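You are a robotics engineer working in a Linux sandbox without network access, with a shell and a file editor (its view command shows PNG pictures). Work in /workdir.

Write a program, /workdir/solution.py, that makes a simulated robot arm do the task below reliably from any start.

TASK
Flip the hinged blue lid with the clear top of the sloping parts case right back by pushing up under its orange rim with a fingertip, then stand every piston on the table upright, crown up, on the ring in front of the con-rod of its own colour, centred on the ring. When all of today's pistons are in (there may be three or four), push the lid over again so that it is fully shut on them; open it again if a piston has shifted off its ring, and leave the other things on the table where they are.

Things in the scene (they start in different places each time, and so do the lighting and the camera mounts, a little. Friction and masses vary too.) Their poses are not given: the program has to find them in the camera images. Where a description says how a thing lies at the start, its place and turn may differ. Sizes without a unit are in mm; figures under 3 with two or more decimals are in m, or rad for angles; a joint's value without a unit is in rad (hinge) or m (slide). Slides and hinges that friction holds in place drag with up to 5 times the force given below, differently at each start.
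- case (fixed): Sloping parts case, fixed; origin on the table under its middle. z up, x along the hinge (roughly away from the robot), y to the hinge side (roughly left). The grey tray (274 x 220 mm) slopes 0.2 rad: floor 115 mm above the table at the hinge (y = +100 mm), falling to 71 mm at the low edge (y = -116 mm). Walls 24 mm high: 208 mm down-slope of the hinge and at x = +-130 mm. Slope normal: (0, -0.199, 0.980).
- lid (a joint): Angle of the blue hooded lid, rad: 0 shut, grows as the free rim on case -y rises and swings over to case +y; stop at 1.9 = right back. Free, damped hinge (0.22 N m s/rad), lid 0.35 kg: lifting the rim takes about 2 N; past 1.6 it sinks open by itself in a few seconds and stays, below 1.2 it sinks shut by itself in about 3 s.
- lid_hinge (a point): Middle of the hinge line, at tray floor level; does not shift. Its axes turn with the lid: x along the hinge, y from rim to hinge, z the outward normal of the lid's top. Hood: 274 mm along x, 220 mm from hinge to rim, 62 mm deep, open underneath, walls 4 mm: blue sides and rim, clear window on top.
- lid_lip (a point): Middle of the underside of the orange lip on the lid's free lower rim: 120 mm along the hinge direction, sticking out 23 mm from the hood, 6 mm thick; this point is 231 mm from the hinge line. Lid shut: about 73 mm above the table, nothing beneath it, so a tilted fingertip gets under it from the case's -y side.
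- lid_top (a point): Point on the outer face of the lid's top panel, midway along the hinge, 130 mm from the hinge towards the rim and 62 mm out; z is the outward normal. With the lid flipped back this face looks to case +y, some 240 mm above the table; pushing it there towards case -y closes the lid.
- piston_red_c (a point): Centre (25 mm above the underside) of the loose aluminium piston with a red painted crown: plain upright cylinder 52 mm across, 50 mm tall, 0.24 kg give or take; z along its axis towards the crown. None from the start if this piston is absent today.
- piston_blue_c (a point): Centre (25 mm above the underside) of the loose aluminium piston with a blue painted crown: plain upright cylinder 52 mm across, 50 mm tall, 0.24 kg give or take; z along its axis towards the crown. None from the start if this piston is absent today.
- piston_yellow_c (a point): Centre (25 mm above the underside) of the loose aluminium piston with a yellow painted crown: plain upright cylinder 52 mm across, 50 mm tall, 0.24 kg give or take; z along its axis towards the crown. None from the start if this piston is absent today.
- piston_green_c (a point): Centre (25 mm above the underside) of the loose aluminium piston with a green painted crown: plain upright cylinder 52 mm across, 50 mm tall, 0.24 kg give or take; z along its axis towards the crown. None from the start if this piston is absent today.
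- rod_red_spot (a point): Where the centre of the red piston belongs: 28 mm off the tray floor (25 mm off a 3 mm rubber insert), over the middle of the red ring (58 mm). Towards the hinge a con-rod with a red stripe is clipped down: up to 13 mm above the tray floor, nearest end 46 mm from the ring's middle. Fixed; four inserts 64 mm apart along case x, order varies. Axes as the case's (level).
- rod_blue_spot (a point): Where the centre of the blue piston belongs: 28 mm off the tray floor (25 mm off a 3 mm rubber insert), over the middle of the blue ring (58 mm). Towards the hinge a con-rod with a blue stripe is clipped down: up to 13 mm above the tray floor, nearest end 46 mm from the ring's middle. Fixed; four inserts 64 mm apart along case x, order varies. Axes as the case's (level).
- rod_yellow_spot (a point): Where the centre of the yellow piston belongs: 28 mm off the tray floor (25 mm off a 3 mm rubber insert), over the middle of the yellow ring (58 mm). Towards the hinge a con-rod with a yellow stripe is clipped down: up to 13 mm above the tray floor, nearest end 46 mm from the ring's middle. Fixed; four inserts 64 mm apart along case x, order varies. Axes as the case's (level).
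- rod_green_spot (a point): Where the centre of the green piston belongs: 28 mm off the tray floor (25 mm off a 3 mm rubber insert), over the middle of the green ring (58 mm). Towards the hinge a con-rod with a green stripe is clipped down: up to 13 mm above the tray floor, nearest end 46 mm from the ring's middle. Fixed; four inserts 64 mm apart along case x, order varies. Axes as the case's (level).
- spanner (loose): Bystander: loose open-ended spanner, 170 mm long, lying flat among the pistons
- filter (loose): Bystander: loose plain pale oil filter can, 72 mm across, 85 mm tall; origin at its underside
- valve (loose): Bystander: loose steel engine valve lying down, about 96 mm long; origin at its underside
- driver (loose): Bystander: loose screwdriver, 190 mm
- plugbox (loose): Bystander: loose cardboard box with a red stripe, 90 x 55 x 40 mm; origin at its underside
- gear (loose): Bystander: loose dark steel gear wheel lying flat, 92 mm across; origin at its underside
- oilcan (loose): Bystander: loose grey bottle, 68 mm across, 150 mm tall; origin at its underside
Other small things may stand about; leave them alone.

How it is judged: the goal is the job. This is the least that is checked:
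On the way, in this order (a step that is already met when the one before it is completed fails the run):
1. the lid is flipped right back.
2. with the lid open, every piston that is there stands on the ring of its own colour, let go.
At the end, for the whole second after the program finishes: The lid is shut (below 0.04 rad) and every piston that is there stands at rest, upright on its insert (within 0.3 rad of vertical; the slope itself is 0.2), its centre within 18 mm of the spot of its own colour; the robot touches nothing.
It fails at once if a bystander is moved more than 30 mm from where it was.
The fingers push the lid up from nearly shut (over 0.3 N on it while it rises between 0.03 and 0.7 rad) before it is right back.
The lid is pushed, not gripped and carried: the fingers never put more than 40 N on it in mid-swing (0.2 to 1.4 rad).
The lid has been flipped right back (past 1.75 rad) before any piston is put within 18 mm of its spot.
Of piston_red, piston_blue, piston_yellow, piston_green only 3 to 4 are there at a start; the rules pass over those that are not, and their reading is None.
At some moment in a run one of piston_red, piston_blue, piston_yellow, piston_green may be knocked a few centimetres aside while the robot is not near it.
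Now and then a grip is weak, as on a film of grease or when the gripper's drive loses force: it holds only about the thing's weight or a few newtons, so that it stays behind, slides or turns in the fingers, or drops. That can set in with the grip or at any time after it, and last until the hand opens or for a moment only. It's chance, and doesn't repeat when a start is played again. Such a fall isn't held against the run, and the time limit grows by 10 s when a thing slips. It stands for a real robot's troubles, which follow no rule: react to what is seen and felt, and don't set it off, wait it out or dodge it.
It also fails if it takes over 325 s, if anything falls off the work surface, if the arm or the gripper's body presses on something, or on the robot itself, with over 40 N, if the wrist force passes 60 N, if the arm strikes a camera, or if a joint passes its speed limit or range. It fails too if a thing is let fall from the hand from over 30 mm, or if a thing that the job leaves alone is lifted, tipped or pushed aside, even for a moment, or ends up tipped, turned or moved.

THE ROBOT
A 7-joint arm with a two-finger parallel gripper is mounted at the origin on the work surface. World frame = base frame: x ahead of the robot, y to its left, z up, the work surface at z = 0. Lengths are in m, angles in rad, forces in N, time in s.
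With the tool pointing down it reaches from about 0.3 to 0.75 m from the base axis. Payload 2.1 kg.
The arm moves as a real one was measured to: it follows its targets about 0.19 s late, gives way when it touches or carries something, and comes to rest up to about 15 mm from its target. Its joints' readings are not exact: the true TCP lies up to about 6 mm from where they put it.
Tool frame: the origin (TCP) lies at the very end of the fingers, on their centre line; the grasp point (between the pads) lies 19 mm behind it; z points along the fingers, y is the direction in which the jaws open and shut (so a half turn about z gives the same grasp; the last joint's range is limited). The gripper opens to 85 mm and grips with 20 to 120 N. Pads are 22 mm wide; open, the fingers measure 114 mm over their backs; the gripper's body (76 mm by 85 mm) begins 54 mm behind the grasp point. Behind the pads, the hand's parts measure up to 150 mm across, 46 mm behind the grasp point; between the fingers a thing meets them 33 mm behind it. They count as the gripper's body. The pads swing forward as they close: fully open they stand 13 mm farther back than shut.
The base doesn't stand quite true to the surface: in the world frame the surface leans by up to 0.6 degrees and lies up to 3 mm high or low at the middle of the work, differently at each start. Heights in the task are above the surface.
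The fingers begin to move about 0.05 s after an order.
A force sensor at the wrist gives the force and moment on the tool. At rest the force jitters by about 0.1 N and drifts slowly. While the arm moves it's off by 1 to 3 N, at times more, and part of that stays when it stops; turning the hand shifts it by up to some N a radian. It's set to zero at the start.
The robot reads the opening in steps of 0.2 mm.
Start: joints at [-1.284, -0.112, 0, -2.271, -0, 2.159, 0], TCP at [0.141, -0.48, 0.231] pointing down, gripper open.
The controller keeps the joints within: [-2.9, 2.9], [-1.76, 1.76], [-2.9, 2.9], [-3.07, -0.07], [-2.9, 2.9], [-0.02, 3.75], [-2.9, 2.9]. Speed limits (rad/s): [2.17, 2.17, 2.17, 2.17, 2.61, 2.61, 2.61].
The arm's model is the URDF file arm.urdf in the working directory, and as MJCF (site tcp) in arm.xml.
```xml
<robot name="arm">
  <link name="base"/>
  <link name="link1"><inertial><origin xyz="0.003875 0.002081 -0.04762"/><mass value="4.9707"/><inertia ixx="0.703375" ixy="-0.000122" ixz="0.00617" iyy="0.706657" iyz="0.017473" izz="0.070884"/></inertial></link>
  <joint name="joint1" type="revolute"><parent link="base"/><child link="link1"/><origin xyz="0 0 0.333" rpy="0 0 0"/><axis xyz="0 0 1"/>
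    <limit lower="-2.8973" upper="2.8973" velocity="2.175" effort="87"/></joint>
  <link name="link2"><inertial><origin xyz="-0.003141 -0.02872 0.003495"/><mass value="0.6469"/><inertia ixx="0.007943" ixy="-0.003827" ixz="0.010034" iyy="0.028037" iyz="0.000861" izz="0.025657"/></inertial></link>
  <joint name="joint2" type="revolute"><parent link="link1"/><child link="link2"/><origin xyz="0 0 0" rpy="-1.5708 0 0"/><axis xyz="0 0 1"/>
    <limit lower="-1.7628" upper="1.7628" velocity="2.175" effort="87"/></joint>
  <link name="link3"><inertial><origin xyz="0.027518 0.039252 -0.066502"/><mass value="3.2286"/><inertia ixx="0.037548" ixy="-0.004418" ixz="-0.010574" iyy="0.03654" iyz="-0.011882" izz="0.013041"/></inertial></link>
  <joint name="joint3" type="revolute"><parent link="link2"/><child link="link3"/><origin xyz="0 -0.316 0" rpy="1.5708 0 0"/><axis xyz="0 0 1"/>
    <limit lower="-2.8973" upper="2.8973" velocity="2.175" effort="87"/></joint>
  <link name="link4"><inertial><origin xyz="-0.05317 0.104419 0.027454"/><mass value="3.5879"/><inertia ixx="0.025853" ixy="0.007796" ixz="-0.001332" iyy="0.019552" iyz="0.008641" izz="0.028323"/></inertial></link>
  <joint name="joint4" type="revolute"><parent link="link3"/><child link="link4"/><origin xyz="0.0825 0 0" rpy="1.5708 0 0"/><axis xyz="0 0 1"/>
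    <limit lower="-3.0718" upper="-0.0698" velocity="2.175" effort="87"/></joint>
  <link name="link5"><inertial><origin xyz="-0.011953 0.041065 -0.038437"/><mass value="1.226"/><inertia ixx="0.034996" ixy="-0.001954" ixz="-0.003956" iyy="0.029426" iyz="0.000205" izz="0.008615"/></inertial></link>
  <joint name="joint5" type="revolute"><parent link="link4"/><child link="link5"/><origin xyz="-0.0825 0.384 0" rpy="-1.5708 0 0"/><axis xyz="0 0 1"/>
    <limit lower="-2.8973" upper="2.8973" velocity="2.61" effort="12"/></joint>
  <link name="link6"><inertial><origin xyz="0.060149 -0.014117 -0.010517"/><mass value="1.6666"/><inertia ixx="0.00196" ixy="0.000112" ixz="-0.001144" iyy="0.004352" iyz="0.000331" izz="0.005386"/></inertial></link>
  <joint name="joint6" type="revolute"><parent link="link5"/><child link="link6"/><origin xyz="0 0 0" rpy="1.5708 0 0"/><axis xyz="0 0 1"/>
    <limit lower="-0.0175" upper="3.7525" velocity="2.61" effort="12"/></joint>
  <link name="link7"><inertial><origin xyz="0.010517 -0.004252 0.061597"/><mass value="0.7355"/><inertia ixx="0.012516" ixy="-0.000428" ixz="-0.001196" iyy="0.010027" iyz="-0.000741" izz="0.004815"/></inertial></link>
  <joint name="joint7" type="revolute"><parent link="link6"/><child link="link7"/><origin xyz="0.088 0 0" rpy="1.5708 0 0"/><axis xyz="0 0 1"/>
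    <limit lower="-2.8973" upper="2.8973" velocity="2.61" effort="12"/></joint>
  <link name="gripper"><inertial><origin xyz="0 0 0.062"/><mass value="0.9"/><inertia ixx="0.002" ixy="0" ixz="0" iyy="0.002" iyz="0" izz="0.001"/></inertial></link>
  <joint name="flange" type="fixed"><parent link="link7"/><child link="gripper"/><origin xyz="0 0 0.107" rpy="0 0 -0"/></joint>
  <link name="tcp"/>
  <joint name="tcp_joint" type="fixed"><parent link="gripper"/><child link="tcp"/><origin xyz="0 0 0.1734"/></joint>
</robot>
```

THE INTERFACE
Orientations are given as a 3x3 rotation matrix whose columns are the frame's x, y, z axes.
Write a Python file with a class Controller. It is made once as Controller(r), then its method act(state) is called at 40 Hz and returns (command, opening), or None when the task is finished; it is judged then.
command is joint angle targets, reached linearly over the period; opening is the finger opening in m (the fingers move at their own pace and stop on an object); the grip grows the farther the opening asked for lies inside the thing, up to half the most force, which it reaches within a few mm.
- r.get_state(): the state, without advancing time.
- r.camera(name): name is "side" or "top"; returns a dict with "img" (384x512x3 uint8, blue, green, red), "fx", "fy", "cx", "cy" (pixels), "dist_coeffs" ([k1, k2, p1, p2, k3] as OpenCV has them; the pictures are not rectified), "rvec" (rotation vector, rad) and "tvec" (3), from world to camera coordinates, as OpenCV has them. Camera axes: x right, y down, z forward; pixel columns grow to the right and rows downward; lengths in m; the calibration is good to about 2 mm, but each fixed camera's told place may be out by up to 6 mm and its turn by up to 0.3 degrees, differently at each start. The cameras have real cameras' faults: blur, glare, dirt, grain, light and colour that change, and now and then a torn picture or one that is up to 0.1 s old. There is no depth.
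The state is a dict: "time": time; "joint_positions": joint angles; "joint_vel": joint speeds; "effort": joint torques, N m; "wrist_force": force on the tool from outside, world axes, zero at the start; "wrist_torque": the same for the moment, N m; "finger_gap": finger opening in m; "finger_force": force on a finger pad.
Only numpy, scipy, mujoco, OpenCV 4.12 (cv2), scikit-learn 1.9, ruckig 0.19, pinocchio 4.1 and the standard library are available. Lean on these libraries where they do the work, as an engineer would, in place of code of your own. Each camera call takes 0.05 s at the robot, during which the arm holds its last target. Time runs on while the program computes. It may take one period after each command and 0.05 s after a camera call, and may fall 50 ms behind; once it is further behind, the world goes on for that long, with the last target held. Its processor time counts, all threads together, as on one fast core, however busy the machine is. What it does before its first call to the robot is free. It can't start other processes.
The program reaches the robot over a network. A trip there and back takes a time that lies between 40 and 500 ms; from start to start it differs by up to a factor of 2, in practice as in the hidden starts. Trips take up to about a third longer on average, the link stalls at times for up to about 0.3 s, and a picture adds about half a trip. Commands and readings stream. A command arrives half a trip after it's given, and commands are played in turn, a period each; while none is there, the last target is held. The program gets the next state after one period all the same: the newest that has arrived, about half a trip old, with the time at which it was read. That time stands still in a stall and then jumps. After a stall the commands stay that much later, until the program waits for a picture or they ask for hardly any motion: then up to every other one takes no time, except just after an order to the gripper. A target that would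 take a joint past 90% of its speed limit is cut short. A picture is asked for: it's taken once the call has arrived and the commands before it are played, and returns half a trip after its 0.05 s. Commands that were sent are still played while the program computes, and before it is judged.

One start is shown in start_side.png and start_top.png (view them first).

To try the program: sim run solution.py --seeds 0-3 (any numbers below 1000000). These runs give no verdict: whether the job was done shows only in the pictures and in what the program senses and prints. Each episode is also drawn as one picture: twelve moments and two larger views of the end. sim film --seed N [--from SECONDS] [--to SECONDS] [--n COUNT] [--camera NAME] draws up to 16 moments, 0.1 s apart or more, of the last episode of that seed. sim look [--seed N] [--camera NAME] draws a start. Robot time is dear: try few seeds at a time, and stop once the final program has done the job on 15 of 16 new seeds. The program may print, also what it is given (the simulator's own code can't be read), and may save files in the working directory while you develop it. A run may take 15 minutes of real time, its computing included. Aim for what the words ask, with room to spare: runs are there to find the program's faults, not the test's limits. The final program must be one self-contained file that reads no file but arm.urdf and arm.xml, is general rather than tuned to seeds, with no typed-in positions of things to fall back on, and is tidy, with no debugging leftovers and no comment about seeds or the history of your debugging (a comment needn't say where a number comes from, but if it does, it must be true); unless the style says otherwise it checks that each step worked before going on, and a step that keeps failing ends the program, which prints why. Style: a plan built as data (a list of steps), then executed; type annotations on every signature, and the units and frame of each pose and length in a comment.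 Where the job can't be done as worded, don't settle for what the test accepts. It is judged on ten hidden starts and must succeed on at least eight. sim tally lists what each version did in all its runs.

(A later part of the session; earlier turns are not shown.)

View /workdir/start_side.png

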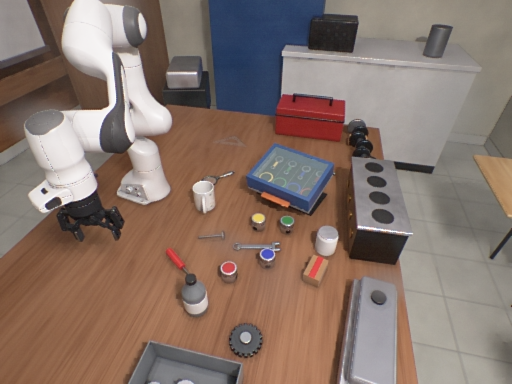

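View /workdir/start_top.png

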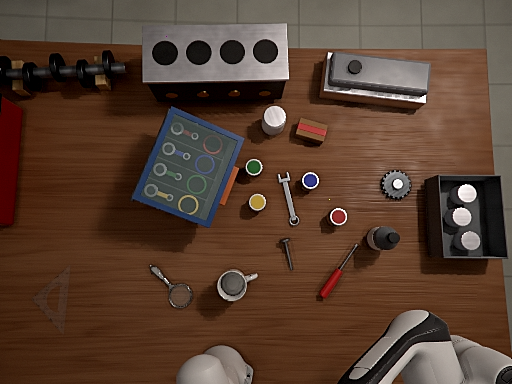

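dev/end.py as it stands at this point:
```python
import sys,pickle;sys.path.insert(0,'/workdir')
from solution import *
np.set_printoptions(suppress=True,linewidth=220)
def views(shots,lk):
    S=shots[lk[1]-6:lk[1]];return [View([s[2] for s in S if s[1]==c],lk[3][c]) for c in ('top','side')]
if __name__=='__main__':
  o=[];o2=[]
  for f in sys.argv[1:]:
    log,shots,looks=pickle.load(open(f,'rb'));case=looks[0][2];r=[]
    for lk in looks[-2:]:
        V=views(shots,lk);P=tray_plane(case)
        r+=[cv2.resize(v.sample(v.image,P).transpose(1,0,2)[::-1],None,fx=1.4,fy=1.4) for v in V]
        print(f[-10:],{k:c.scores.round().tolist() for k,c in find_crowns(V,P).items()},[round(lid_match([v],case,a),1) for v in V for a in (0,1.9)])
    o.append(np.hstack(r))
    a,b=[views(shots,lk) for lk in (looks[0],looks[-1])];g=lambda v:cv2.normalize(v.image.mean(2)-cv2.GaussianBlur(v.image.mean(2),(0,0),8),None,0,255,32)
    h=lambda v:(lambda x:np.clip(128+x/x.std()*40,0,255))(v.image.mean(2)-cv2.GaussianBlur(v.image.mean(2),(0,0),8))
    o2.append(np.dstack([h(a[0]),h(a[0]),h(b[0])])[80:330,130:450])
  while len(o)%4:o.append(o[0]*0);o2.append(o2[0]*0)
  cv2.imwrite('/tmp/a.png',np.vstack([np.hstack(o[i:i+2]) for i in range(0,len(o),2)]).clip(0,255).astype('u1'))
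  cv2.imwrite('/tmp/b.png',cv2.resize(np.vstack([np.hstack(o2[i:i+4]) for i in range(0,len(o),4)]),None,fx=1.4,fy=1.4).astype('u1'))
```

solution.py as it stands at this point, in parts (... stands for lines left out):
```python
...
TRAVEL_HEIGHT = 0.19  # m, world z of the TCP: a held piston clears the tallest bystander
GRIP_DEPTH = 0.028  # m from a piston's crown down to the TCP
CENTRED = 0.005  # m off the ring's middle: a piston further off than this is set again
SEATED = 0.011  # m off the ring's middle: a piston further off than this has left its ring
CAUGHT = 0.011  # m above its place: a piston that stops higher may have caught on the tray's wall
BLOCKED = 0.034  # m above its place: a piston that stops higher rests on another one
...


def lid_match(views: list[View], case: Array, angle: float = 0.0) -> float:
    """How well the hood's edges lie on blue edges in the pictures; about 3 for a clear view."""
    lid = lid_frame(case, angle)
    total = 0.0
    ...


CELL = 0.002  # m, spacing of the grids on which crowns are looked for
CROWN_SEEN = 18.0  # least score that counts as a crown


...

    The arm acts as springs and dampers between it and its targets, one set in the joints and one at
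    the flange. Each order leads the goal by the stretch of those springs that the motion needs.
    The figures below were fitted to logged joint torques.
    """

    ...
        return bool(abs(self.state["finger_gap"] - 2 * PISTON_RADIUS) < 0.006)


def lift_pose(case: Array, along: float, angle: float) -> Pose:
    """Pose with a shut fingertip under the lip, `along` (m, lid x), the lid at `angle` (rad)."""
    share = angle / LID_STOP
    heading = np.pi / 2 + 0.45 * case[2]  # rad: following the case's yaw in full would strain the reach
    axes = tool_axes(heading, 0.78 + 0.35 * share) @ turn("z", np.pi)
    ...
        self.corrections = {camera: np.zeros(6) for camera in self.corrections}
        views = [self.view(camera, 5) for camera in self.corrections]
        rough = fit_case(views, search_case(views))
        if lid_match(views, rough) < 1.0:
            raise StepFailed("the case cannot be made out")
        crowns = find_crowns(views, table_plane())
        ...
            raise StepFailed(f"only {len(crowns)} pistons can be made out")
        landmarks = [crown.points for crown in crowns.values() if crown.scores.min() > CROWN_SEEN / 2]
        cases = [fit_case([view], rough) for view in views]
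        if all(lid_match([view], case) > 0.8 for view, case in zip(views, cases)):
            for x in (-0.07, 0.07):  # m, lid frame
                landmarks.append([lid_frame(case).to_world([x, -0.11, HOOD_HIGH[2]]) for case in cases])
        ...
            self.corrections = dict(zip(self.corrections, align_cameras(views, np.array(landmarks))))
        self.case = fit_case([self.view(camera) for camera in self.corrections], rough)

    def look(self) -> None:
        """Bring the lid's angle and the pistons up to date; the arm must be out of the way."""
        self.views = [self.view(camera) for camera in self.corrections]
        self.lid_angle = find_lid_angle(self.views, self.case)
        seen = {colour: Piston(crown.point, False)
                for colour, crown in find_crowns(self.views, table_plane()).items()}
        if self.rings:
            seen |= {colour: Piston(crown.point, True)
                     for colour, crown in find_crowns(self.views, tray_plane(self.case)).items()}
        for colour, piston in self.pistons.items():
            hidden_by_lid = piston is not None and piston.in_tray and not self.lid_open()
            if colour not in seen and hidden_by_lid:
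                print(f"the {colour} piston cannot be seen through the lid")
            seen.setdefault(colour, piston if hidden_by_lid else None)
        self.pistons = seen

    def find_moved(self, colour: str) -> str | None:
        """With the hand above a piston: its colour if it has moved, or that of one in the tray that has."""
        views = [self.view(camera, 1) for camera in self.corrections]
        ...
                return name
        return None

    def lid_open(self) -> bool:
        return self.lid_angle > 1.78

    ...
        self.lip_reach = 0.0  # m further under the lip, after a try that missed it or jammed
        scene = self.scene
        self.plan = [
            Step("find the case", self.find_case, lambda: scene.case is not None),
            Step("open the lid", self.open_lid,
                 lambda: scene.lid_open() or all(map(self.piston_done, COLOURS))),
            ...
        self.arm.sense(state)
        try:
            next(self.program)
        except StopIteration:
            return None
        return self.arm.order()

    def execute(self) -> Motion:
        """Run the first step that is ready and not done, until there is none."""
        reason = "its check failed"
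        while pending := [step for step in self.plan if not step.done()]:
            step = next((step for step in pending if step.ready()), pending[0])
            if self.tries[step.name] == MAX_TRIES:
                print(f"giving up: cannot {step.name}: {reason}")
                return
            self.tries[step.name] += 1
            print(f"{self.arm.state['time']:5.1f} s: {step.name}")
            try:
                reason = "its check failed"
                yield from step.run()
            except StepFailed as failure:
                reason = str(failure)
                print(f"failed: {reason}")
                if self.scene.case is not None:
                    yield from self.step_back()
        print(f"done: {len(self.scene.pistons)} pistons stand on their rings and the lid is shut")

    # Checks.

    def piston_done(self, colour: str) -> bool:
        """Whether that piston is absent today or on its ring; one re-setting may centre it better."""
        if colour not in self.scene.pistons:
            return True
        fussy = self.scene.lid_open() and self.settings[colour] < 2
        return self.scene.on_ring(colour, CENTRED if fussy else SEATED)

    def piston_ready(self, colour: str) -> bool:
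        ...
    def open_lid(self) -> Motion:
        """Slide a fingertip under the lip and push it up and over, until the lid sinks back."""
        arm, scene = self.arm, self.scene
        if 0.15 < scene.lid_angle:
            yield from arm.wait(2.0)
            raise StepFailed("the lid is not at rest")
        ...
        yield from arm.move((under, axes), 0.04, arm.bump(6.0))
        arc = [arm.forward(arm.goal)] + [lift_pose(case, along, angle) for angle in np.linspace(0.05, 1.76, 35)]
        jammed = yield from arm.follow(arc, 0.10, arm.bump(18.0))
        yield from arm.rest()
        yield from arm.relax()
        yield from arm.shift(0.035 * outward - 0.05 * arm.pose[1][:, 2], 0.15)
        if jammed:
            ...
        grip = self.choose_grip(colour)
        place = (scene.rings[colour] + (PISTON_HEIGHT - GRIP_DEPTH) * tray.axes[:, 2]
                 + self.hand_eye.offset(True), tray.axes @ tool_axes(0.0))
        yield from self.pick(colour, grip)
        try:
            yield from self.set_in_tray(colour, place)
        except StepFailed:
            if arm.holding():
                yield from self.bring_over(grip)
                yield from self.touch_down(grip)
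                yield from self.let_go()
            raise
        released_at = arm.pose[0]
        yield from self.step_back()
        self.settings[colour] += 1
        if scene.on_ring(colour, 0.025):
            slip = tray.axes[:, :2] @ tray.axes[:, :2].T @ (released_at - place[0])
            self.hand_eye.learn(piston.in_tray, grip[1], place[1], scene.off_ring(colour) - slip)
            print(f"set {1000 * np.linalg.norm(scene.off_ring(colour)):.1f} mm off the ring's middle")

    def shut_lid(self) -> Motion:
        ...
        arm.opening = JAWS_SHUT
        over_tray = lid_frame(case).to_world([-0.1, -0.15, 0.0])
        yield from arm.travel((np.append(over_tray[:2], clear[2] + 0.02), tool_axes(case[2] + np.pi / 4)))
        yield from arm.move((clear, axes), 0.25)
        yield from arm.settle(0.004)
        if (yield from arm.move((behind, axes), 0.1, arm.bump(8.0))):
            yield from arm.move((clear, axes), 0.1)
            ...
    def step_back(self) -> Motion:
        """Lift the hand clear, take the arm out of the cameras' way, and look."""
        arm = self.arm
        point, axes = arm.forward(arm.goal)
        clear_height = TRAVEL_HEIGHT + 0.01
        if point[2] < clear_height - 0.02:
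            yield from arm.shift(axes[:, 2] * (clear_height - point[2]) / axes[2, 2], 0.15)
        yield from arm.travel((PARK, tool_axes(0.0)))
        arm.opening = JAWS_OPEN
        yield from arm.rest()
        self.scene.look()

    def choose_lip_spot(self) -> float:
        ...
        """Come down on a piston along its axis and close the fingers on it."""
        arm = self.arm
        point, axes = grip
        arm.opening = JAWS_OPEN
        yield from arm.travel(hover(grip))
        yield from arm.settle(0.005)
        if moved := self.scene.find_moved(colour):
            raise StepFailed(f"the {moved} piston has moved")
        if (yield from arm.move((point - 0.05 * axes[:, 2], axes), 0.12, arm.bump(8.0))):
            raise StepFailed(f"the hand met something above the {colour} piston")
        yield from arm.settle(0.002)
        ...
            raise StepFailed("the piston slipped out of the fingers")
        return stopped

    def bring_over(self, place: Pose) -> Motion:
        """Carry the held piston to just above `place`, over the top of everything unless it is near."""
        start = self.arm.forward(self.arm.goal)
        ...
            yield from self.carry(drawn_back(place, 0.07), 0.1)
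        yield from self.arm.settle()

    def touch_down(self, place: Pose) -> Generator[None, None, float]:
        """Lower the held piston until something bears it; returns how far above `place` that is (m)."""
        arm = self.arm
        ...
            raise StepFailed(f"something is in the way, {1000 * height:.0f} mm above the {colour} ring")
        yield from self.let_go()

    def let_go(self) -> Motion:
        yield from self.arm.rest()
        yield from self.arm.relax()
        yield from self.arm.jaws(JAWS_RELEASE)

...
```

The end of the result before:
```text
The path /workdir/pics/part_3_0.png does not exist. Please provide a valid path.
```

View /workdir/pics/part_1_3.png

```bash
cd /workdir; python - <<'E'
import sys,pickle;sys.path.insert(0,'/workdir/dev')
from end import *
import glob
log,shots,looks=pickle.load(open(glob.glob('dev/runs/*25981.pkl')[0],'rb'));V=views(shots,looks[2]);P=tray_plane(looks[0][2])
print(find_crowns(V,P))
o=[cv2.resize(v.sample(v.image,P).transpose(1,0,2)[::-1],None,fx=3,fy=3) for v in V]
log,shots,looks=pickle.load(open(glob.glob('dev/runs/*2920.pkl')[0],'rb'));V=views(shots,looks[5]);P=tray_plane(looks[0][2])
o+=[cv2.resize(v.sample(v.image,P).transpose(1,0,2)[::-1],None,fx=3,fy=3) for v in V]
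cv2.imwrite('/tmp/a.png',np.hstack(o).astype('u1'))
E
```

View /tmp/a.png

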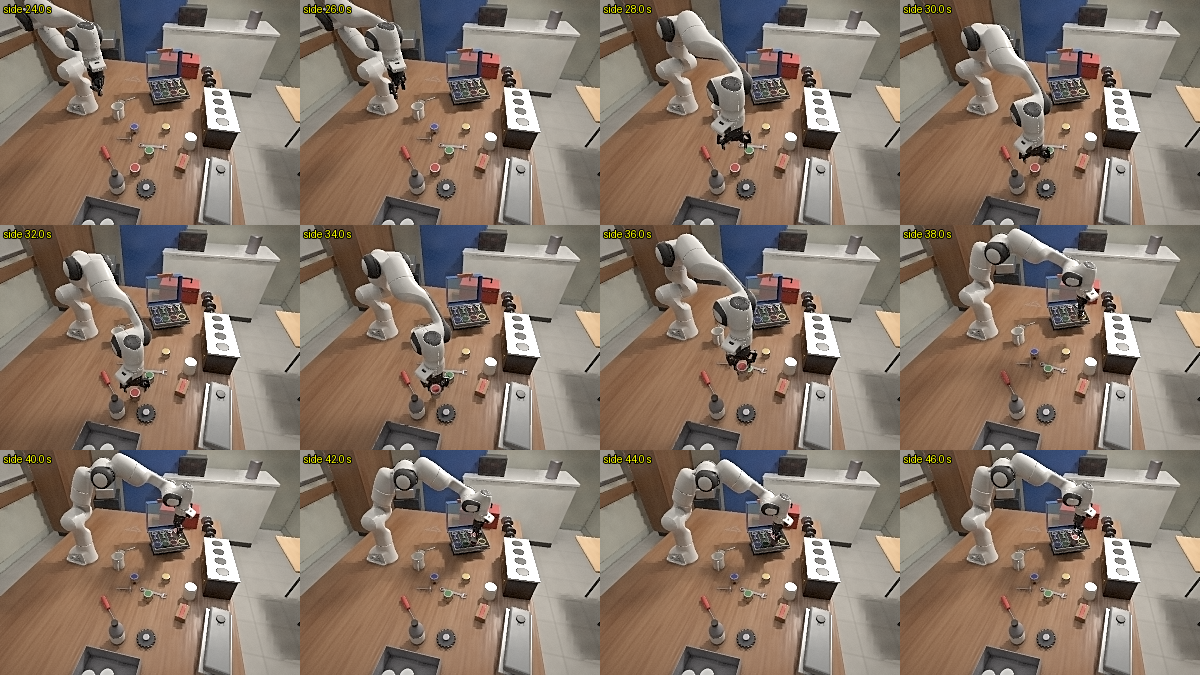

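```text
{'red': Crown(points=array([[0.58019375, 0.12173684, 0.13843595],
       [0.58249568, 0.1016401 , 0.13436176]]), scores=array([120.73316  ,   0.5119819], dtype=float32))}
```

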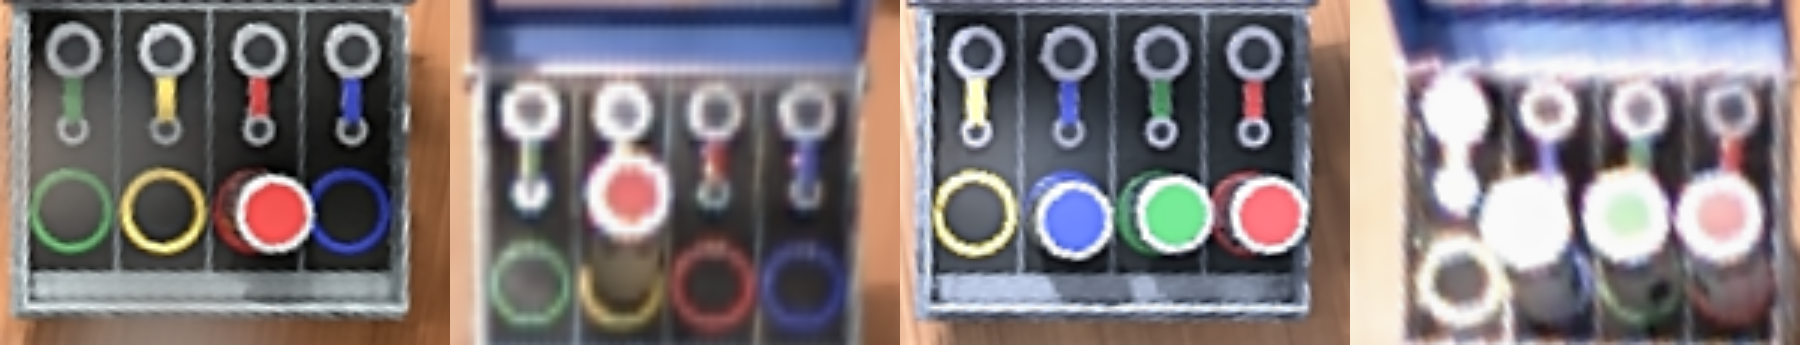

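```bash
cd /workdir; python - <<'E'
s=open('solution.py').read()
def rep(a,b):
    global s
    assert s.count(a)==1,a
    s=s.replace(a,b)
def between(a,b,new):
    global s
    i=s.index(a);j=s.index(b,i);s=s[:i]+new+s[j:]
rep("CROWN_SEEN = 18.0","CROWN_SEEN = 20.0")
rep("about 3 for a clear view","about 5 for each clear view")
rep("if lid_match(views, rough) < 1.0:","if lid_match(views, rough) < 3.0:")
rep("case) > 0.8 for view","case) > 2.0 for view")
rep("The figures below were fitted to logged joint torques.","The figures below are estimates from the arm's joint torque readings.")
between("SEATED = 0.011","CAUGHT =","""SEATED = 0.009  # m off the ring's middle: good enough once it has been set twice
SHIFTED = 0.012  # m: a piston this far off has moved, and the lid is opened again for it
HURRY = 200.0  # s after which there is no time left to centre pistons better
""")
between("        seen = {colour: Piston(crown.point, False)","        for colour, piston in self.pistons.items():",
"""        seen = self.sight(self.views, table_plane())
""")
rep("    def look(self) -> None:",'''    def sight(self, views: list[View], table: Array) -> dict[str, Piston]:
        """The pistons that stand in the tray or have their crown on the grid `table` (m, world frame)."""
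        on_table = {colour: crown for colour, crown in find_crowns(views, table).items()
                    if not self.under_tray(crown.point)}
        seen = {colour: Piston(crown.point, False) for colour, crown in on_table.items()}
        if self.rings:
            for colour, crown in find_crowns(views, tray_plane(self.case)).items():
                rival = on_table[colour].scores.sum() if colour in on_table else 0.0
                if colour in self.pistons and crown.scores.sum() > rival:
                    seen[colour] = Piston(crown.point, True)
        return seen

    def under_tray(self, point: Array) -> bool:
        """Whether `point` (m, world frame) is one that the tray hides from the cameras."""
        x, y, _ = (point - [*self.case[:2], 0.0]) @ turn("z", self.case[2])  # m, case frame
        return bool(abs(x) < 0.155 and y > -0.12)

    def look(self) -> None:''')
between("    def find_moved(self","    def lid_open(self)",'''    def glance(self, near: Array) -> None:
        """Fail if a piston in the tray, or on the table near `near` (m, world frame), has moved.

        The arm may be in the picture: pistons that it hides are passed over.
        """
        span = np.arange(-0.13, 0.13, CELL)
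        table = grid(near[0] + span, near[1] + span, [PISTON_HEIGHT])[:, :, 0]
        for colour, now in self.sight([self.view(camera, 1) for camera in self.corrections], table).items():
            before = self.pistons.get(colour)
            if before and before.in_tray == now.in_tray and np.linalg.norm(now.crown - before.crown) > SHIFTED:
                raise StepFailed(f"the {colour} piston has moved")

''')
rep("""        if moved := self.scene.find_moved(colour):
            raise StepFailed(f"the {moved} piston has moved")
""","""        self.scene.glance(point)
""")
rep("""        yield from arm.move((clear, axes), 0.25)
""","""        scene.glance(over_tray)
        yield from arm.move((clear, axes), 0.25)
""")
between("        except StopIteration:","    # Checks.",'''        except StopIteration:
            return None
        except StepFailed as failure:
            print(f"giving up: {failure}")
            return None
        return self.arm.order()

    def execute(self) -> Motion:
        """Run the first step that is ready and not done, until there is none."""
        reasons: dict[str, str] = {}
        while pending := [step for step in self.plan if not step.done()]:
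            step = next((step for step in pending if step.ready()), pending[0])
            if self.tries[step.name] == MAX_TRIES:
                raise StepFailed(f"cannot {step.name}: {reasons[step.name]}")
            self.tries[step.name] += 1
            print(f"{self.arm.state['time']:5.1f} s: {step.name}")
            try:
                yield from step.run()
                reasons[step.name] = "the cameras show that it did not work"
            except StepFailed as failure:
                reasons[step.name] = str(failure)
                print(f"         failed: {failure}")
                if self.scene.case is not None:
                    yield from self.step_back()
        print(f"done: {len(self.scene.pistons)} pistons stand on their rings and the lid is shut")

''')
rep("""lambda: scene.case is not None),""","""lambda: len(scene.pistons) >= 3),""")
rep('Step("find the case",','Step("find the case and the pistons",')
rep("""        fussy = self.scene.lid_open() and self.settings[colour] < 2
""","""        if not self.scene.lid_open():
            return self.scene.on_ring(colour, SHIFTED)
        fussy = self.settings[colour] < 2 and self.arm.state["time"] < HURRY
""")
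rep("""        if 0.15 < scene.lid_angle:""","""        if scene.lid_angle > 0.5:""")
rep("""        yield from self.pick(colour, grip)
        try:
""","""        yield from self.pick(colour, grip)
        yield from self.lift(grip, place)
        try:
""")
rep("""                yield from self.bring_over(grip)
""","""                yield from self.carry(hover(arm.forward(arm.goal)), 0.15)
                yield from self.bring_over(grip)
""")
rep("""        self.settings[colour] += 1
        if scene.on_ring(colour, 0.025):
""","""        if scene.on_ring(colour, 0.025):
            self.settings[colour] += 1
""")
rep('print(f"set {1000','print(f"         set {1000')
rep('print(f"the {colour} piston cannot be seen through the lid")','print(f"         the {colour} piston cannot be made out through the lid")')
between("    def bring_over(self","    def touch_down(",'''    def lift(self, grip: Pose, place: Pose) -> Motion:
        """Lift the piston gripped at `grip` as high as its way to `place` needs, if the grip stays firm."""
        arm = self.arm
        near = np.linalg.norm(grip[0] - place[0]) < SHIFTED
        raised, speed = (drawn_back(grip, 0.012), 0.05) if near else (hover(grip), 0.15)
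        if (yield from self.carry(raised, speed, stop=lambda: not arm.firm())):
            yield from self.carry(grip, 0.08, stop=arm.bump(6.0))
            yield from self.let_go()
            raise StepFailed("the grip went weak, so the piston was put back")

    def bring_over(self, place: Pose) -> Motion:
        """Carry the lifted piston to just above `place`."""
        if np.linalg.norm(self.arm.forward(self.arm.goal)[0] - place[0]) > 0.03:
            yield from self.carry(hover(place), 0.25, far=True)
            yield from self.carry(drawn_back(place, 0.07), 0.1)
        yield from self.arm.settle()

''')
rep("""

def lift_pose(""",'''
    def firm(self) -> bool:
        """Whether the fingers press with anything like their full force."""
        return bool(self.state["finger_force"] > 35.0)


def lift_pose(''')
rep("""        point, axes = arm.forward(arm.goal)
        clear_height""","""        if arm.holding():
            raise StepFailed("the piston in the hand cannot be put down anywhere")
        point, axes = arm.forward(arm.goal)
        clear_height""")
rep("""        arm.opening = JAWS_OPEN
        yield from arm.rest()
""","""        yield from arm.rest()
""")
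rep("""    def let_go(self) -> Motion:
""",'''    def let_go(self) -> Motion:
        """Stop pressing, then open the fingers."""
''')
open('solution.py','w').write(s)
E
sim film --seed 3 --from 36 --to 37.8 --n 10 --camera side; sed -n '/^# ---.* the job/,$p' solution.py; awk 'length>120' solution.py
```

```text
picture: /workdir/pics/part_2_3.png
# ----------------------------------------------------------------------------------------- the job

@dataclass(frozen=True)
class Piston:
    """Where a piston was last seen standing."""
    crown: Array  # m, world frame
    in_tray: bool


class Scene:
    """What the cameras have shown."""

    def __init__(self, robot: Any) -> None:
        self.robot = robot
        self.corrections = {"top": np.zeros(6), "side": np.zeros(6)}  # m and rad, world frame
        self.views: list[View] = []
        self.case: Array | None = None  # case pose
        self.lid_angle = 0.0  # rad
        self.rings: dict[str, Array] = {}  # m, world frame
        self.pistons: dict[str, Piston | None] = {}  # None: seen earlier, but not now

    def view(self, camera: str, shots: int = 3) -> View:
        return View([self.robot.camera(camera) for _ in range(shots)], self.corrections[camera])

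    def survey(self) -> None:
        """Find the shut case, and correct the cameras so that they agree on it and the pistons."""
        self.corrections = {camera: np.zeros(6) for camera in self.corrections}
        views = [self.view(camera, 5) for camera in self.corrections]
        rough = fit_case(views, search_case(views))
        if lid_match(views, rough) < 3.0:
            raise StepFailed("the case cannot be made out")
        crowns = find_crowns(views, table_plane())
        if len(crowns) < 3:
            raise StepFailed(f"only {len(crowns)} pistons can be made out")
        landmarks = [crown.points for crown in crowns.values() if crown.scores.min() > CROWN_SEEN / 2]
        cases = [fit_case([view], rough) for view in views]
        if all(lid_match([view], case) > 2.0 for view, case in zip(views, cases)):
            for x in (-0.07, 0.07):  # m, lid frame
                landmarks.append([lid_frame(case).to_world([x, -0.11, HOOD_HIGH[2]]) for case in cases])
        if landmarks:
            self.corrections = dict(zip(self.corrections, align_cameras(views, np.array(landmarks))))
        self.case = fit_case([self.view(camera) for camera in self.corrections], rough)

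    def sight(self, views: list[View], table: Array) -> dict[str, Piston]:
        """The pistons that stand in the tray or have their crown on the grid `table` (m, world frame)."""
        on_table = {colour: crown for colour, crown in find_crowns(views, table).items()
                    if not self.under_tray(crown.point)}
        seen = {colour: Piston(crown.point, False) for colour, crown in on_table.items()}
        if self.rings:
            for colour, crown in find_crowns(views, tray_plane(self.case)).items():
                rival = on_table[colour].scores.sum() if colour in on_table else 0.0
                if colour in self.pistons and crown.scores.sum() > rival:
                    seen[colour] = Piston(crown.point, True)
        return seen

    def under_tray(self, point: Array) -> bool:
        """Whether `point` (m, world frame) is one that the tray hides from the cameras."""
        x, y, _ = (point - [*self.case[:2], 0.0]) @ turn("z", self.case[2])  # m, case frame
        return bool(abs(x) < 0.155 and y > -0.12)

    def look(self) -> None:
        """Bring the lid's angle and the pistons up to date; the arm must be out of the way."""
        self.views = [self.view(camera) for camera in self.corrections]
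        self.lid_angle = find_lid_angle(self.views, self.case)
        seen = self.sight(self.views, table_plane())
        for colour, piston in self.pistons.items():
            hidden_by_lid = piston is not None and piston.in_tray and not self.lid_open()
            if colour not in seen and hidden_by_lid:
                print(f"         the {colour} piston cannot be made out through the lid")
            seen.setdefault(colour, piston if hidden_by_lid else None)
        self.pistons = seen

    def glance(self, near: Array) -> None:
        """Fail if a piston in the tray, or on the table near `near` (m, world frame), has moved.

        The arm may be in the picture: pistons that it hides are passed over.
        """
        span = np.arange(-0.13, 0.13, CELL)
        table = grid(near[0] + span, near[1] + span, [PISTON_HEIGHT])[:, :, 0]
        for colour, now in self.sight([self.view(camera, 1) for camera in self.corrections], table).items():
            before = self.pistons.get(colour)
            if before and before.in_tray == now.in_tray and np.linalg.norm(now.crown - before.crown) > SHIFTED:
                raise StepFailed(f"the {colour} piston has moved")

    def lid_open(self) -> bool:
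        return self.lid_angle > 1.78

    def lid_shut(self) -> bool:
        return self.lid_angle < 0.03

    def off_ring(self, colour: str) -> Array:
        """From the middle of a piston's ring to its axis (m, world frame), along the tray floor."""
        normal = lid_frame(self.case).axes[:, 2]
        return self.pistons[colour].crown - PISTON_HEIGHT * normal - self.rings[colour]

    def on_ring(self, colour: str, tolerance: float) -> bool:
        """Whether that piston stands within `tolerance` (m) of its ring's middle."""
        piston = self.pistons[colour]
        return bool(piston and piston.in_tray and np.linalg.norm(self.off_ring(colour)) < tolerance)

    def others(self, colour: str, in_tray: bool) -> list[Array]:
        """Crowns (m, world frame) of the other pistons in the tray, or on the table."""
        return [piston.crown for other, piston in self.pistons.items()
                if other != colour and piston and piston.in_tray == in_tray]

    def ring_free(self, colour: str) -> bool:
        """Whether there is room to lower that piston onto its ring."""
        crown = self.rings[colour] + PISTON_HEIGHT * lid_frame(self.case).axes[:, 2]
        return all(np.linalg.norm(other - crown) > 2 * PISTON_RADIUS + 0.003
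                   for other in self.others(colour, True))


@dataclass(frozen=True)
class Step:
    """One step of the plan. It is run, and run again, for as long as `done` says it is not."""
    name: str
    run: Callable[[], Motion]
    done: Callable[[], bool]
    ready: Callable[[], bool] = lambda: True


class Controller:
    """Works through the plan, looking at the scene again after every step."""

    def __init__(self, robot: Any) -> None:
        self.arm, self.scene, self.hand_eye = Arm(), Scene(robot), HandEye()
        self.tries: Counter[str] = Counter()
        self.settings: Counter[str] = Counter()  # how often each piston was set on its ring
        self.lip_reach = 0.0  # m further under the lip, after a try that missed it or jammed
        scene = self.scene
        self.plan = [
            Step("find the case and the pistons", self.find_case, lambda: len(scene.pistons) >= 3),
            Step("open the lid", self.open_lid,
                 lambda: scene.lid_open() or all(map(self.piston_done, COLOURS))),
            Step("find the rings", self.find_rings, lambda: bool(scene.rings)),
            *(Step(f"stand the {colour} piston", partial(self.stand_piston, colour),
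                   partial(self.piston_done, colour), partial(self.piston_ready, colour))
              for colour in COLOURS),
            Step("shut the lid", self.shut_lid, scene.lid_shut,
                 lambda: all(map(self.piston_done, COLOURS))),
        ]
        self.program = self.execute()

    def act(self, state: dict[str, Any]) -> tuple[Array, float] | None:
        self.arm.sense(state)
        try:
            next(self.program)
        except StopIteration:
            return None
        except StepFailed as failure:
            print(f"giving up: {failure}")
            return None
        return self.arm.order()

    def execute(self) -> Motion:
        """Run the first step that is ready and not done, until there is none."""
        reasons: dict[str, str] = {}
        while pending := [step for step in self.plan if not step.done()]:
            step = next((step for step in pending if step.ready()), pending[0])
            if self.tries[step.name] == MAX_TRIES:
                raise StepFailed(f"cannot {step.name}: {reasons[step.name]}")
            self.tries[step.name] += 1
            print(f"{self.arm.state['time']:5.1f} s: {step.name}")
            try:
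                yield from step.run()
                reasons[step.name] = "the cameras show that it did not work"
            except StepFailed as failure:
                reasons[step.name] = str(failure)
                print(f"         failed: {failure}")
                if self.scene.case is not None:
                    yield from self.step_back()
        print(f"done: {len(self.scene.pistons)} pistons stand on their rings and the lid is shut")

    # Checks.

    def piston_done(self, colour: str) -> bool:
        """Whether that piston is absent today or on its ring; one re-setting may centre it better."""
        if colour not in self.scene.pistons:
            return True
        if not self.scene.lid_open():
            return self.scene.on_ring(colour, SHIFTED)
        fussy = self.settings[colour] < 2 and self.arm.state["time"] < HURRY
        return self.scene.on_ring(colour, CENTRED if fussy else SEATED)

    def piston_ready(self, colour: str) -> bool:
        """Whether it is that piston's turn.

        Strays in the tray go first. Then come the inner rings, which leave room on both sides
        while the hand-eye offset is still being learnt.
        """
        def urgency(name: str) -> tuple[bool, bool, bool, bool]:
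            piston = self.scene.pistons[name]
            inner = abs(lid_frame(self.scene.case).to_local(self.scene.rings[name])[0]) < 0.064
            return piston is not None, self.scene.ring_free(name), bool(piston and piston.in_tray), inner

        return colour == max((name for name in COLOURS if not self.piston_done(name)), key=urgency)

    # Steps. Each ends with a fresh look at the scene.

    def find_case(self) -> Motion:
        yield from self.arm.wait(0.1)
        self.scene.survey()
        self.scene.look()

    def find_rings(self) -> Motion:
        yield from self.arm.wait(0.1)
        self.scene.rings = find_rings(self.scene.views, self.scene.case)

    def open_lid(self) -> Motion:
        """Slide a fingertip under the lip and push it up and over, until the lid sinks back."""
        arm, scene = self.arm, self.scene
        if scene.lid_angle > 0.5:
            yield from arm.wait(2.0)
            raise StepFailed("the lid is not at rest")
        outward = turn("z", scene.case[2]) @ [0.0, -1.0, 0.0]
        case = scene.case + self.hand_eye.offset(True) - self.lip_reach * outward
        along = self.choose_lip_spot()
        under, axes = lift_pose(case, along, 0.0)
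        before = under + 0.016 * outward
        above = before - 0.06 * axes[:, 2]
        arm.opening = JAWS_SHUT
        yield from arm.travel((np.append(above[:2], TRAVEL_HEIGHT), axes))
        yield from arm.move((above, axes), 0.2)
        yield from arm.settle(0.002)
        if (yield from arm.move((before, axes), 0.06, arm.bump(6.0))):
            self.lip_reach -= 0.006
            yield from arm.move((above, axes), 0.1)
            raise StepFailed("the fingers met something on the way to the lip")
        yield from arm.settle(0.002)
        yield from arm.move((under, axes), 0.04, arm.bump(6.0))
        arc = [arm.forward(arm.goal)] + [lift_pose(case, along, angle) for angle in np.linspace(0.05, 1.76, 35)]
        jammed = yield from arm.follow(arc, 0.10, arm.bump(18.0))
        yield from arm.rest()
        yield from arm.relax()
        yield from arm.shift(0.035 * outward - 0.05 * arm.pose[1][:, 2], 0.15)
        if jammed:
            self.lip_reach -= 0.007
            raise StepFailed("the lid does not give way")
        yield from self.step_back()
        if scene.lid_shut():
            self.lip_reach += 0.005

    def stand_piston(self, colour: str) -> Motion:
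        """Take a piston from where it stands, set it on its ring, and learn from where it ends up."""
        arm, scene = self.arm, self.scene
        piston = scene.pistons[colour]
        if piston is None:
            raise StepFailed(f"the {colour} piston is not to be seen standing anywhere")
        if not scene.ring_free(colour):
            raise StepFailed(f"another piston stands on the {colour} ring")
        tray = lid_frame(scene.case)
        grip = self.choose_grip(colour)
        place = (scene.rings[colour] + (PISTON_HEIGHT - GRIP_DEPTH) * tray.axes[:, 2]
                 + self.hand_eye.offset(True), tray.axes @ tool_axes(0.0))
        yield from self.pick(colour, grip)
        yield from self.lift(grip, place)
        try:
            yield from self.set_in_tray(colour, place)
        except StepFailed:
            if arm.holding():
                yield from self.carry(hover(arm.forward(arm.goal)), 0.15)
                yield from self.bring_over(grip)
                yield from self.touch_down(grip)
                yield from self.let_go()
            raise
        released_at = arm.pose[0]
        yield from self.step_back()
        if scene.on_ring(colour, 0.025):
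            self.settings[colour] += 1
            slip = tray.axes[:, :2] @ tray.axes[:, :2].T @ (released_at - place[0])
            self.hand_eye.learn(piston.in_tray, grip[1], place[1], scene.off_ring(colour) - slip)
            print(f"         set {1000 * np.linalg.norm(scene.off_ring(colour)):.1f} mm off the ring's middle")

    def shut_lid(self) -> Motion:
        """Push the lid's top from behind until it is well past its balance, and let it sink shut."""
        arm, scene = self.arm, self.scene
        if not scene.lid_open():
            yield from arm.wait(2.0)
            scene.look()
            if not (scene.lid_shut() or scene.lid_open()):
                raise StepFailed(f"the lid stays {scene.lid_angle:.2f} rad open")
            return
        case = scene.case + self.hand_eye.offset(True)
        touch, axes = push_pose(case, LID_STOP)
        behind = touch + 0.025 * axes[:, 0]
        clear = behind - 0.10 * axes[:, 2]
        arm.opening = JAWS_SHUT
        over_tray = lid_frame(case).to_world([-0.1, -0.15, 0.0])
        yield from arm.travel((np.append(over_tray[:2], clear[2] + 0.02), tool_axes(case[2] + np.pi / 4)))
        scene.glance(over_tray)
        yield from arm.move((clear, axes), 0.25)
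        yield from arm.settle(0.004)
        if (yield from arm.move((behind, axes), 0.1, arm.bump(8.0))):
            yield from arm.move((clear, axes), 0.1)
            raise StepFailed("the fingers met something on the way behind the lid")
        yield from arm.move((touch, axes), 0.08)
        arc = [push_pose(case, angle) for angle in np.linspace(LID_STOP, 1.0, 19)]
        jammed = yield from arm.follow(arc, 0.10, arm.bump(18.0))
        yield from arm.shift(0.02 * axes[:, 0] - 0.09 * axes[:, 2], 0.15)
        if jammed:
            raise StepFailed("the lid does not give way")
        yield from self.step_back()

    # Parts of steps.

    def step_back(self) -> Motion:
        """Lift the hand clear, take the arm out of the cameras' way, and look."""
        arm = self.arm
        if arm.holding():
            raise StepFailed("the piston in the hand cannot be put down anywhere")
        point, axes = arm.forward(arm.goal)
        clear_height = TRAVEL_HEIGHT + 0.01
        if point[2] < clear_height - 0.02:
            yield from arm.shift(axes[:, 2] * (clear_height - point[2]) / axes[2, 2], 0.15)
        yield from arm.travel((PARK, tool_axes(0.0)))
        yield from arm.rest()
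        self.scene.look()

    def choose_lip_spot(self) -> float:
        """The place along the lip (m, lid x) where the hand has most room."""
        scene = self.scene
        tray = lid_frame(scene.case)
        cloud = clutter_cloud(scene.views, lift_pose(scene.case, 0.0, 0.0)[0])
        in_front = (cloud - tray.origin) @ turn("z", scene.case[2])[:, 1] < -0.28  # m from the hinge
        cloud = np.vstack([cloud[in_front], piston_cloud(scene.others("", False), UP)])

        def cost(along: float) -> float:
            point, axes = lift_pose(scene.case, along, 0.0)
            stretch = max(np.linalg.norm(point[:2]) - 0.66, 0.0)  # m
            return (crowding((point - 0.016 * tray.axes[:, 1], axes), SHUT_HAND, cloud)
                    + 4000 * along ** 2 + 1000 * stretch)

        return min(np.linspace(-0.05, 0.05, 11), key=cost)

    def choose_grip(self, colour: str) -> Pose:
        """The grip on a standing piston that keeps the hand furthest from other things."""
        scene = self.scene
        piston = scene.pistons[colour]
        base = lid_frame(scene.case).axes if piston.in_tray else turn("z", scene.case[2])
        cloud = piston_cloud(scene.others(colour, piston.in_tray), base[:, 2])
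        if not piston.in_tray:
            clutter = clutter_cloud(scene.views, piston.crown)
            itself = np.linalg.norm((clutter - piston.crown)[:, :2], axis=1) < PISTON_RADIUS + 0.012
            cloud = np.vstack([cloud, clutter[~itself]])
        point = piston.crown - GRIP_DEPTH * base[:, 2]
        middle = (np.arctan2(point[1], point[0]) - scene.case[2]) / 2  # rad, keeps the last joint in range
        turns = np.arange(-30, 31) * np.pi / 36
        turns = turns[np.abs(turns - middle) <= (0.8 if piston.in_tray else np.pi / 2)]
        # Gripping the first piston crosswise shows the hand-eye offset along both axes.
        liked = 0.0 if piston.in_tray or self.settings else np.pi / 2  # rad
        best = min(turns, key=lambda angle: crowding((point, base @ tool_axes(angle)), OPEN_HAND, cloud)
                   + 1.5 * abs(abs(angle) - liked))
        return point + self.hand_eye.offset(piston.in_tray), base @ tool_axes(best)

    def pick(self, colour: str, grip: Pose) -> Motion:
        """Come down on a piston along its axis and close the fingers on it."""
        arm = self.arm
        point, axes = grip
        arm.opening = JAWS_OPEN
        yield from arm.travel(hover(grip))
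        yield from arm.settle(0.005)
        self.scene.glance(point)
        if (yield from arm.move((point - 0.05 * axes[:, 2], axes), 0.12, arm.bump(8.0))):
            raise StepFailed(f"the hand met something above the {colour} piston")
        yield from arm.settle(0.002)
        if (yield from arm.move(grip, 0.06, arm.bump(5.0))):
            raise StepFailed(f"the fingers met something on the way down to the {colour} piston")
        yield from arm.settle(0.002)
        yield from arm.jaws(JAWS_GRIP)
        if not arm.holding():
            gap = arm.state["finger_gap"]
            yield from arm.jaws(JAWS_OPEN)
            raise StepFailed(f"the fingers closed to {1000 * gap:.0f} mm, not on the {colour} piston")

    def carry(self, pose: Pose, speed: float, far: bool = False,
              stop: Callable[[], bool] = lambda: False) -> Generator[None, None, bool]:
        """Move the held piston to `pose` at up to `speed` (m/s); True if `stop` cut it short."""
        arm = self.arm
        arm.load = PISTON_WEIGHT
        stopped = yield from (arm.travel if far else arm.move)(pose, speed, lambda: stop() or not arm.holding())
        if not arm.holding():
            yield from self.let_go()
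            raise StepFailed("the piston slipped out of the fingers")
        return stopped

    def lift(self, grip: Pose, place: Pose) -> Motion:
        """Lift the piston gripped at `grip` as high as its way to `place` needs, if the grip stays firm."""
        arm = self.arm
        near = np.linalg.norm(grip[0] - place[0]) < SHIFTED
        raised, speed = (drawn_back(grip, 0.012), 0.05) if near else (hover(grip), 0.15)
        if (yield from self.carry(raised, speed, stop=lambda: not arm.firm())):
            yield from self.carry(grip, 0.08, stop=arm.bump(6.0))
            yield from self.let_go()
            raise StepFailed("the grip went weak, so the piston was put back")

    def bring_over(self, place: Pose) -> Motion:
        """Carry the lifted piston to just above `place`."""
        if np.linalg.norm(self.arm.forward(self.arm.goal)[0] - place[0]) > 0.03:
            yield from self.carry(hover(place), 0.25, far=True)
            yield from self.carry(drawn_back(place, 0.07), 0.1)
        yield from self.arm.settle()

    def touch_down(self, place: Pose) -> Generator[None, None, float]:
        """Lower the held piston until something bears it; returns how far above `place` that is (m)."""
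        arm = self.arm
        down, hanging = place[1][:, 2], arm.force

        def borne() -> bool:
            return bool((hanging - arm.force) @ down > 3.0)

        if not (yield from self.carry(drawn_back(place, 0.012), 0.04, stop=borne)):
            yield from arm.settle()
        for _ in range(3):
            yield from self.carry(drawn_back(place, -0.025), 0.015, stop=borne)
            yield from arm.wait(arm.LAG)
            if borne():
                return float((place[0] - arm.pose[0]) @ down)
        raise StepFailed("nothing bears the piston where it is to stand")

    def set_in_tray(self, colour: str, place: Pose) -> Motion:
        """Stand the held piston at `place`; if it catches on a wall or a neighbour, try a little aside."""
        scene = self.scene
        across = lid_frame(scene.case).axes[:, 0]
        yield from self.bring_over(place)
        height = yield from self.touch_down(place)
        if height > CAUGHT:
            if height < BLOCKED:
                side = -np.sign(lid_frame(scene.case).to_local(place[0])[0])
            else:
                nearest = min(scene.others(colour, True), key=lambda crown: np.linalg.norm(crown - place[0]),
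                              default=place[0])
                side = np.sign((place[0] - nearest) @ across)
            yield from self.carry(drawn_back(place, height + 0.008), 0.05)
            aside = (place[0] + 0.005 * side * across, place[1])
            yield from self.carry(drawn_back(aside, height + 0.008), 0.05)
            yield from self.arm.settle()
            height = yield from self.touch_down(aside)
        if height > BLOCKED:
            raise StepFailed(f"something is in the way, {1000 * height:.0f} mm above the {colour} ring")
        yield from self.let_go()

    def let_go(self) -> Motion:
        """Stop pressing, then open the fingers."""
        yield from self.arm.rest()
        yield from self.arm.relax()
        yield from self.arm.jaws(JAWS_RELEASE)


def drawn_back(pose: Pose, distance: float) -> Pose:
    """`pose` drawn back along the fingers by `distance` (m)."""
    return pose[0] - distance * pose[1][:, 2], pose[1]


def hover(pose: Pose) -> Pose:
    """`pose` drawn back along the fingers to the travel height."""
    point, axes = pose
    return point + axes[:, 2] * (TRAVEL_HEIGHT - point[2]) / axes[2, 2], axes
```

View /workdir/pics/part_2_3.png

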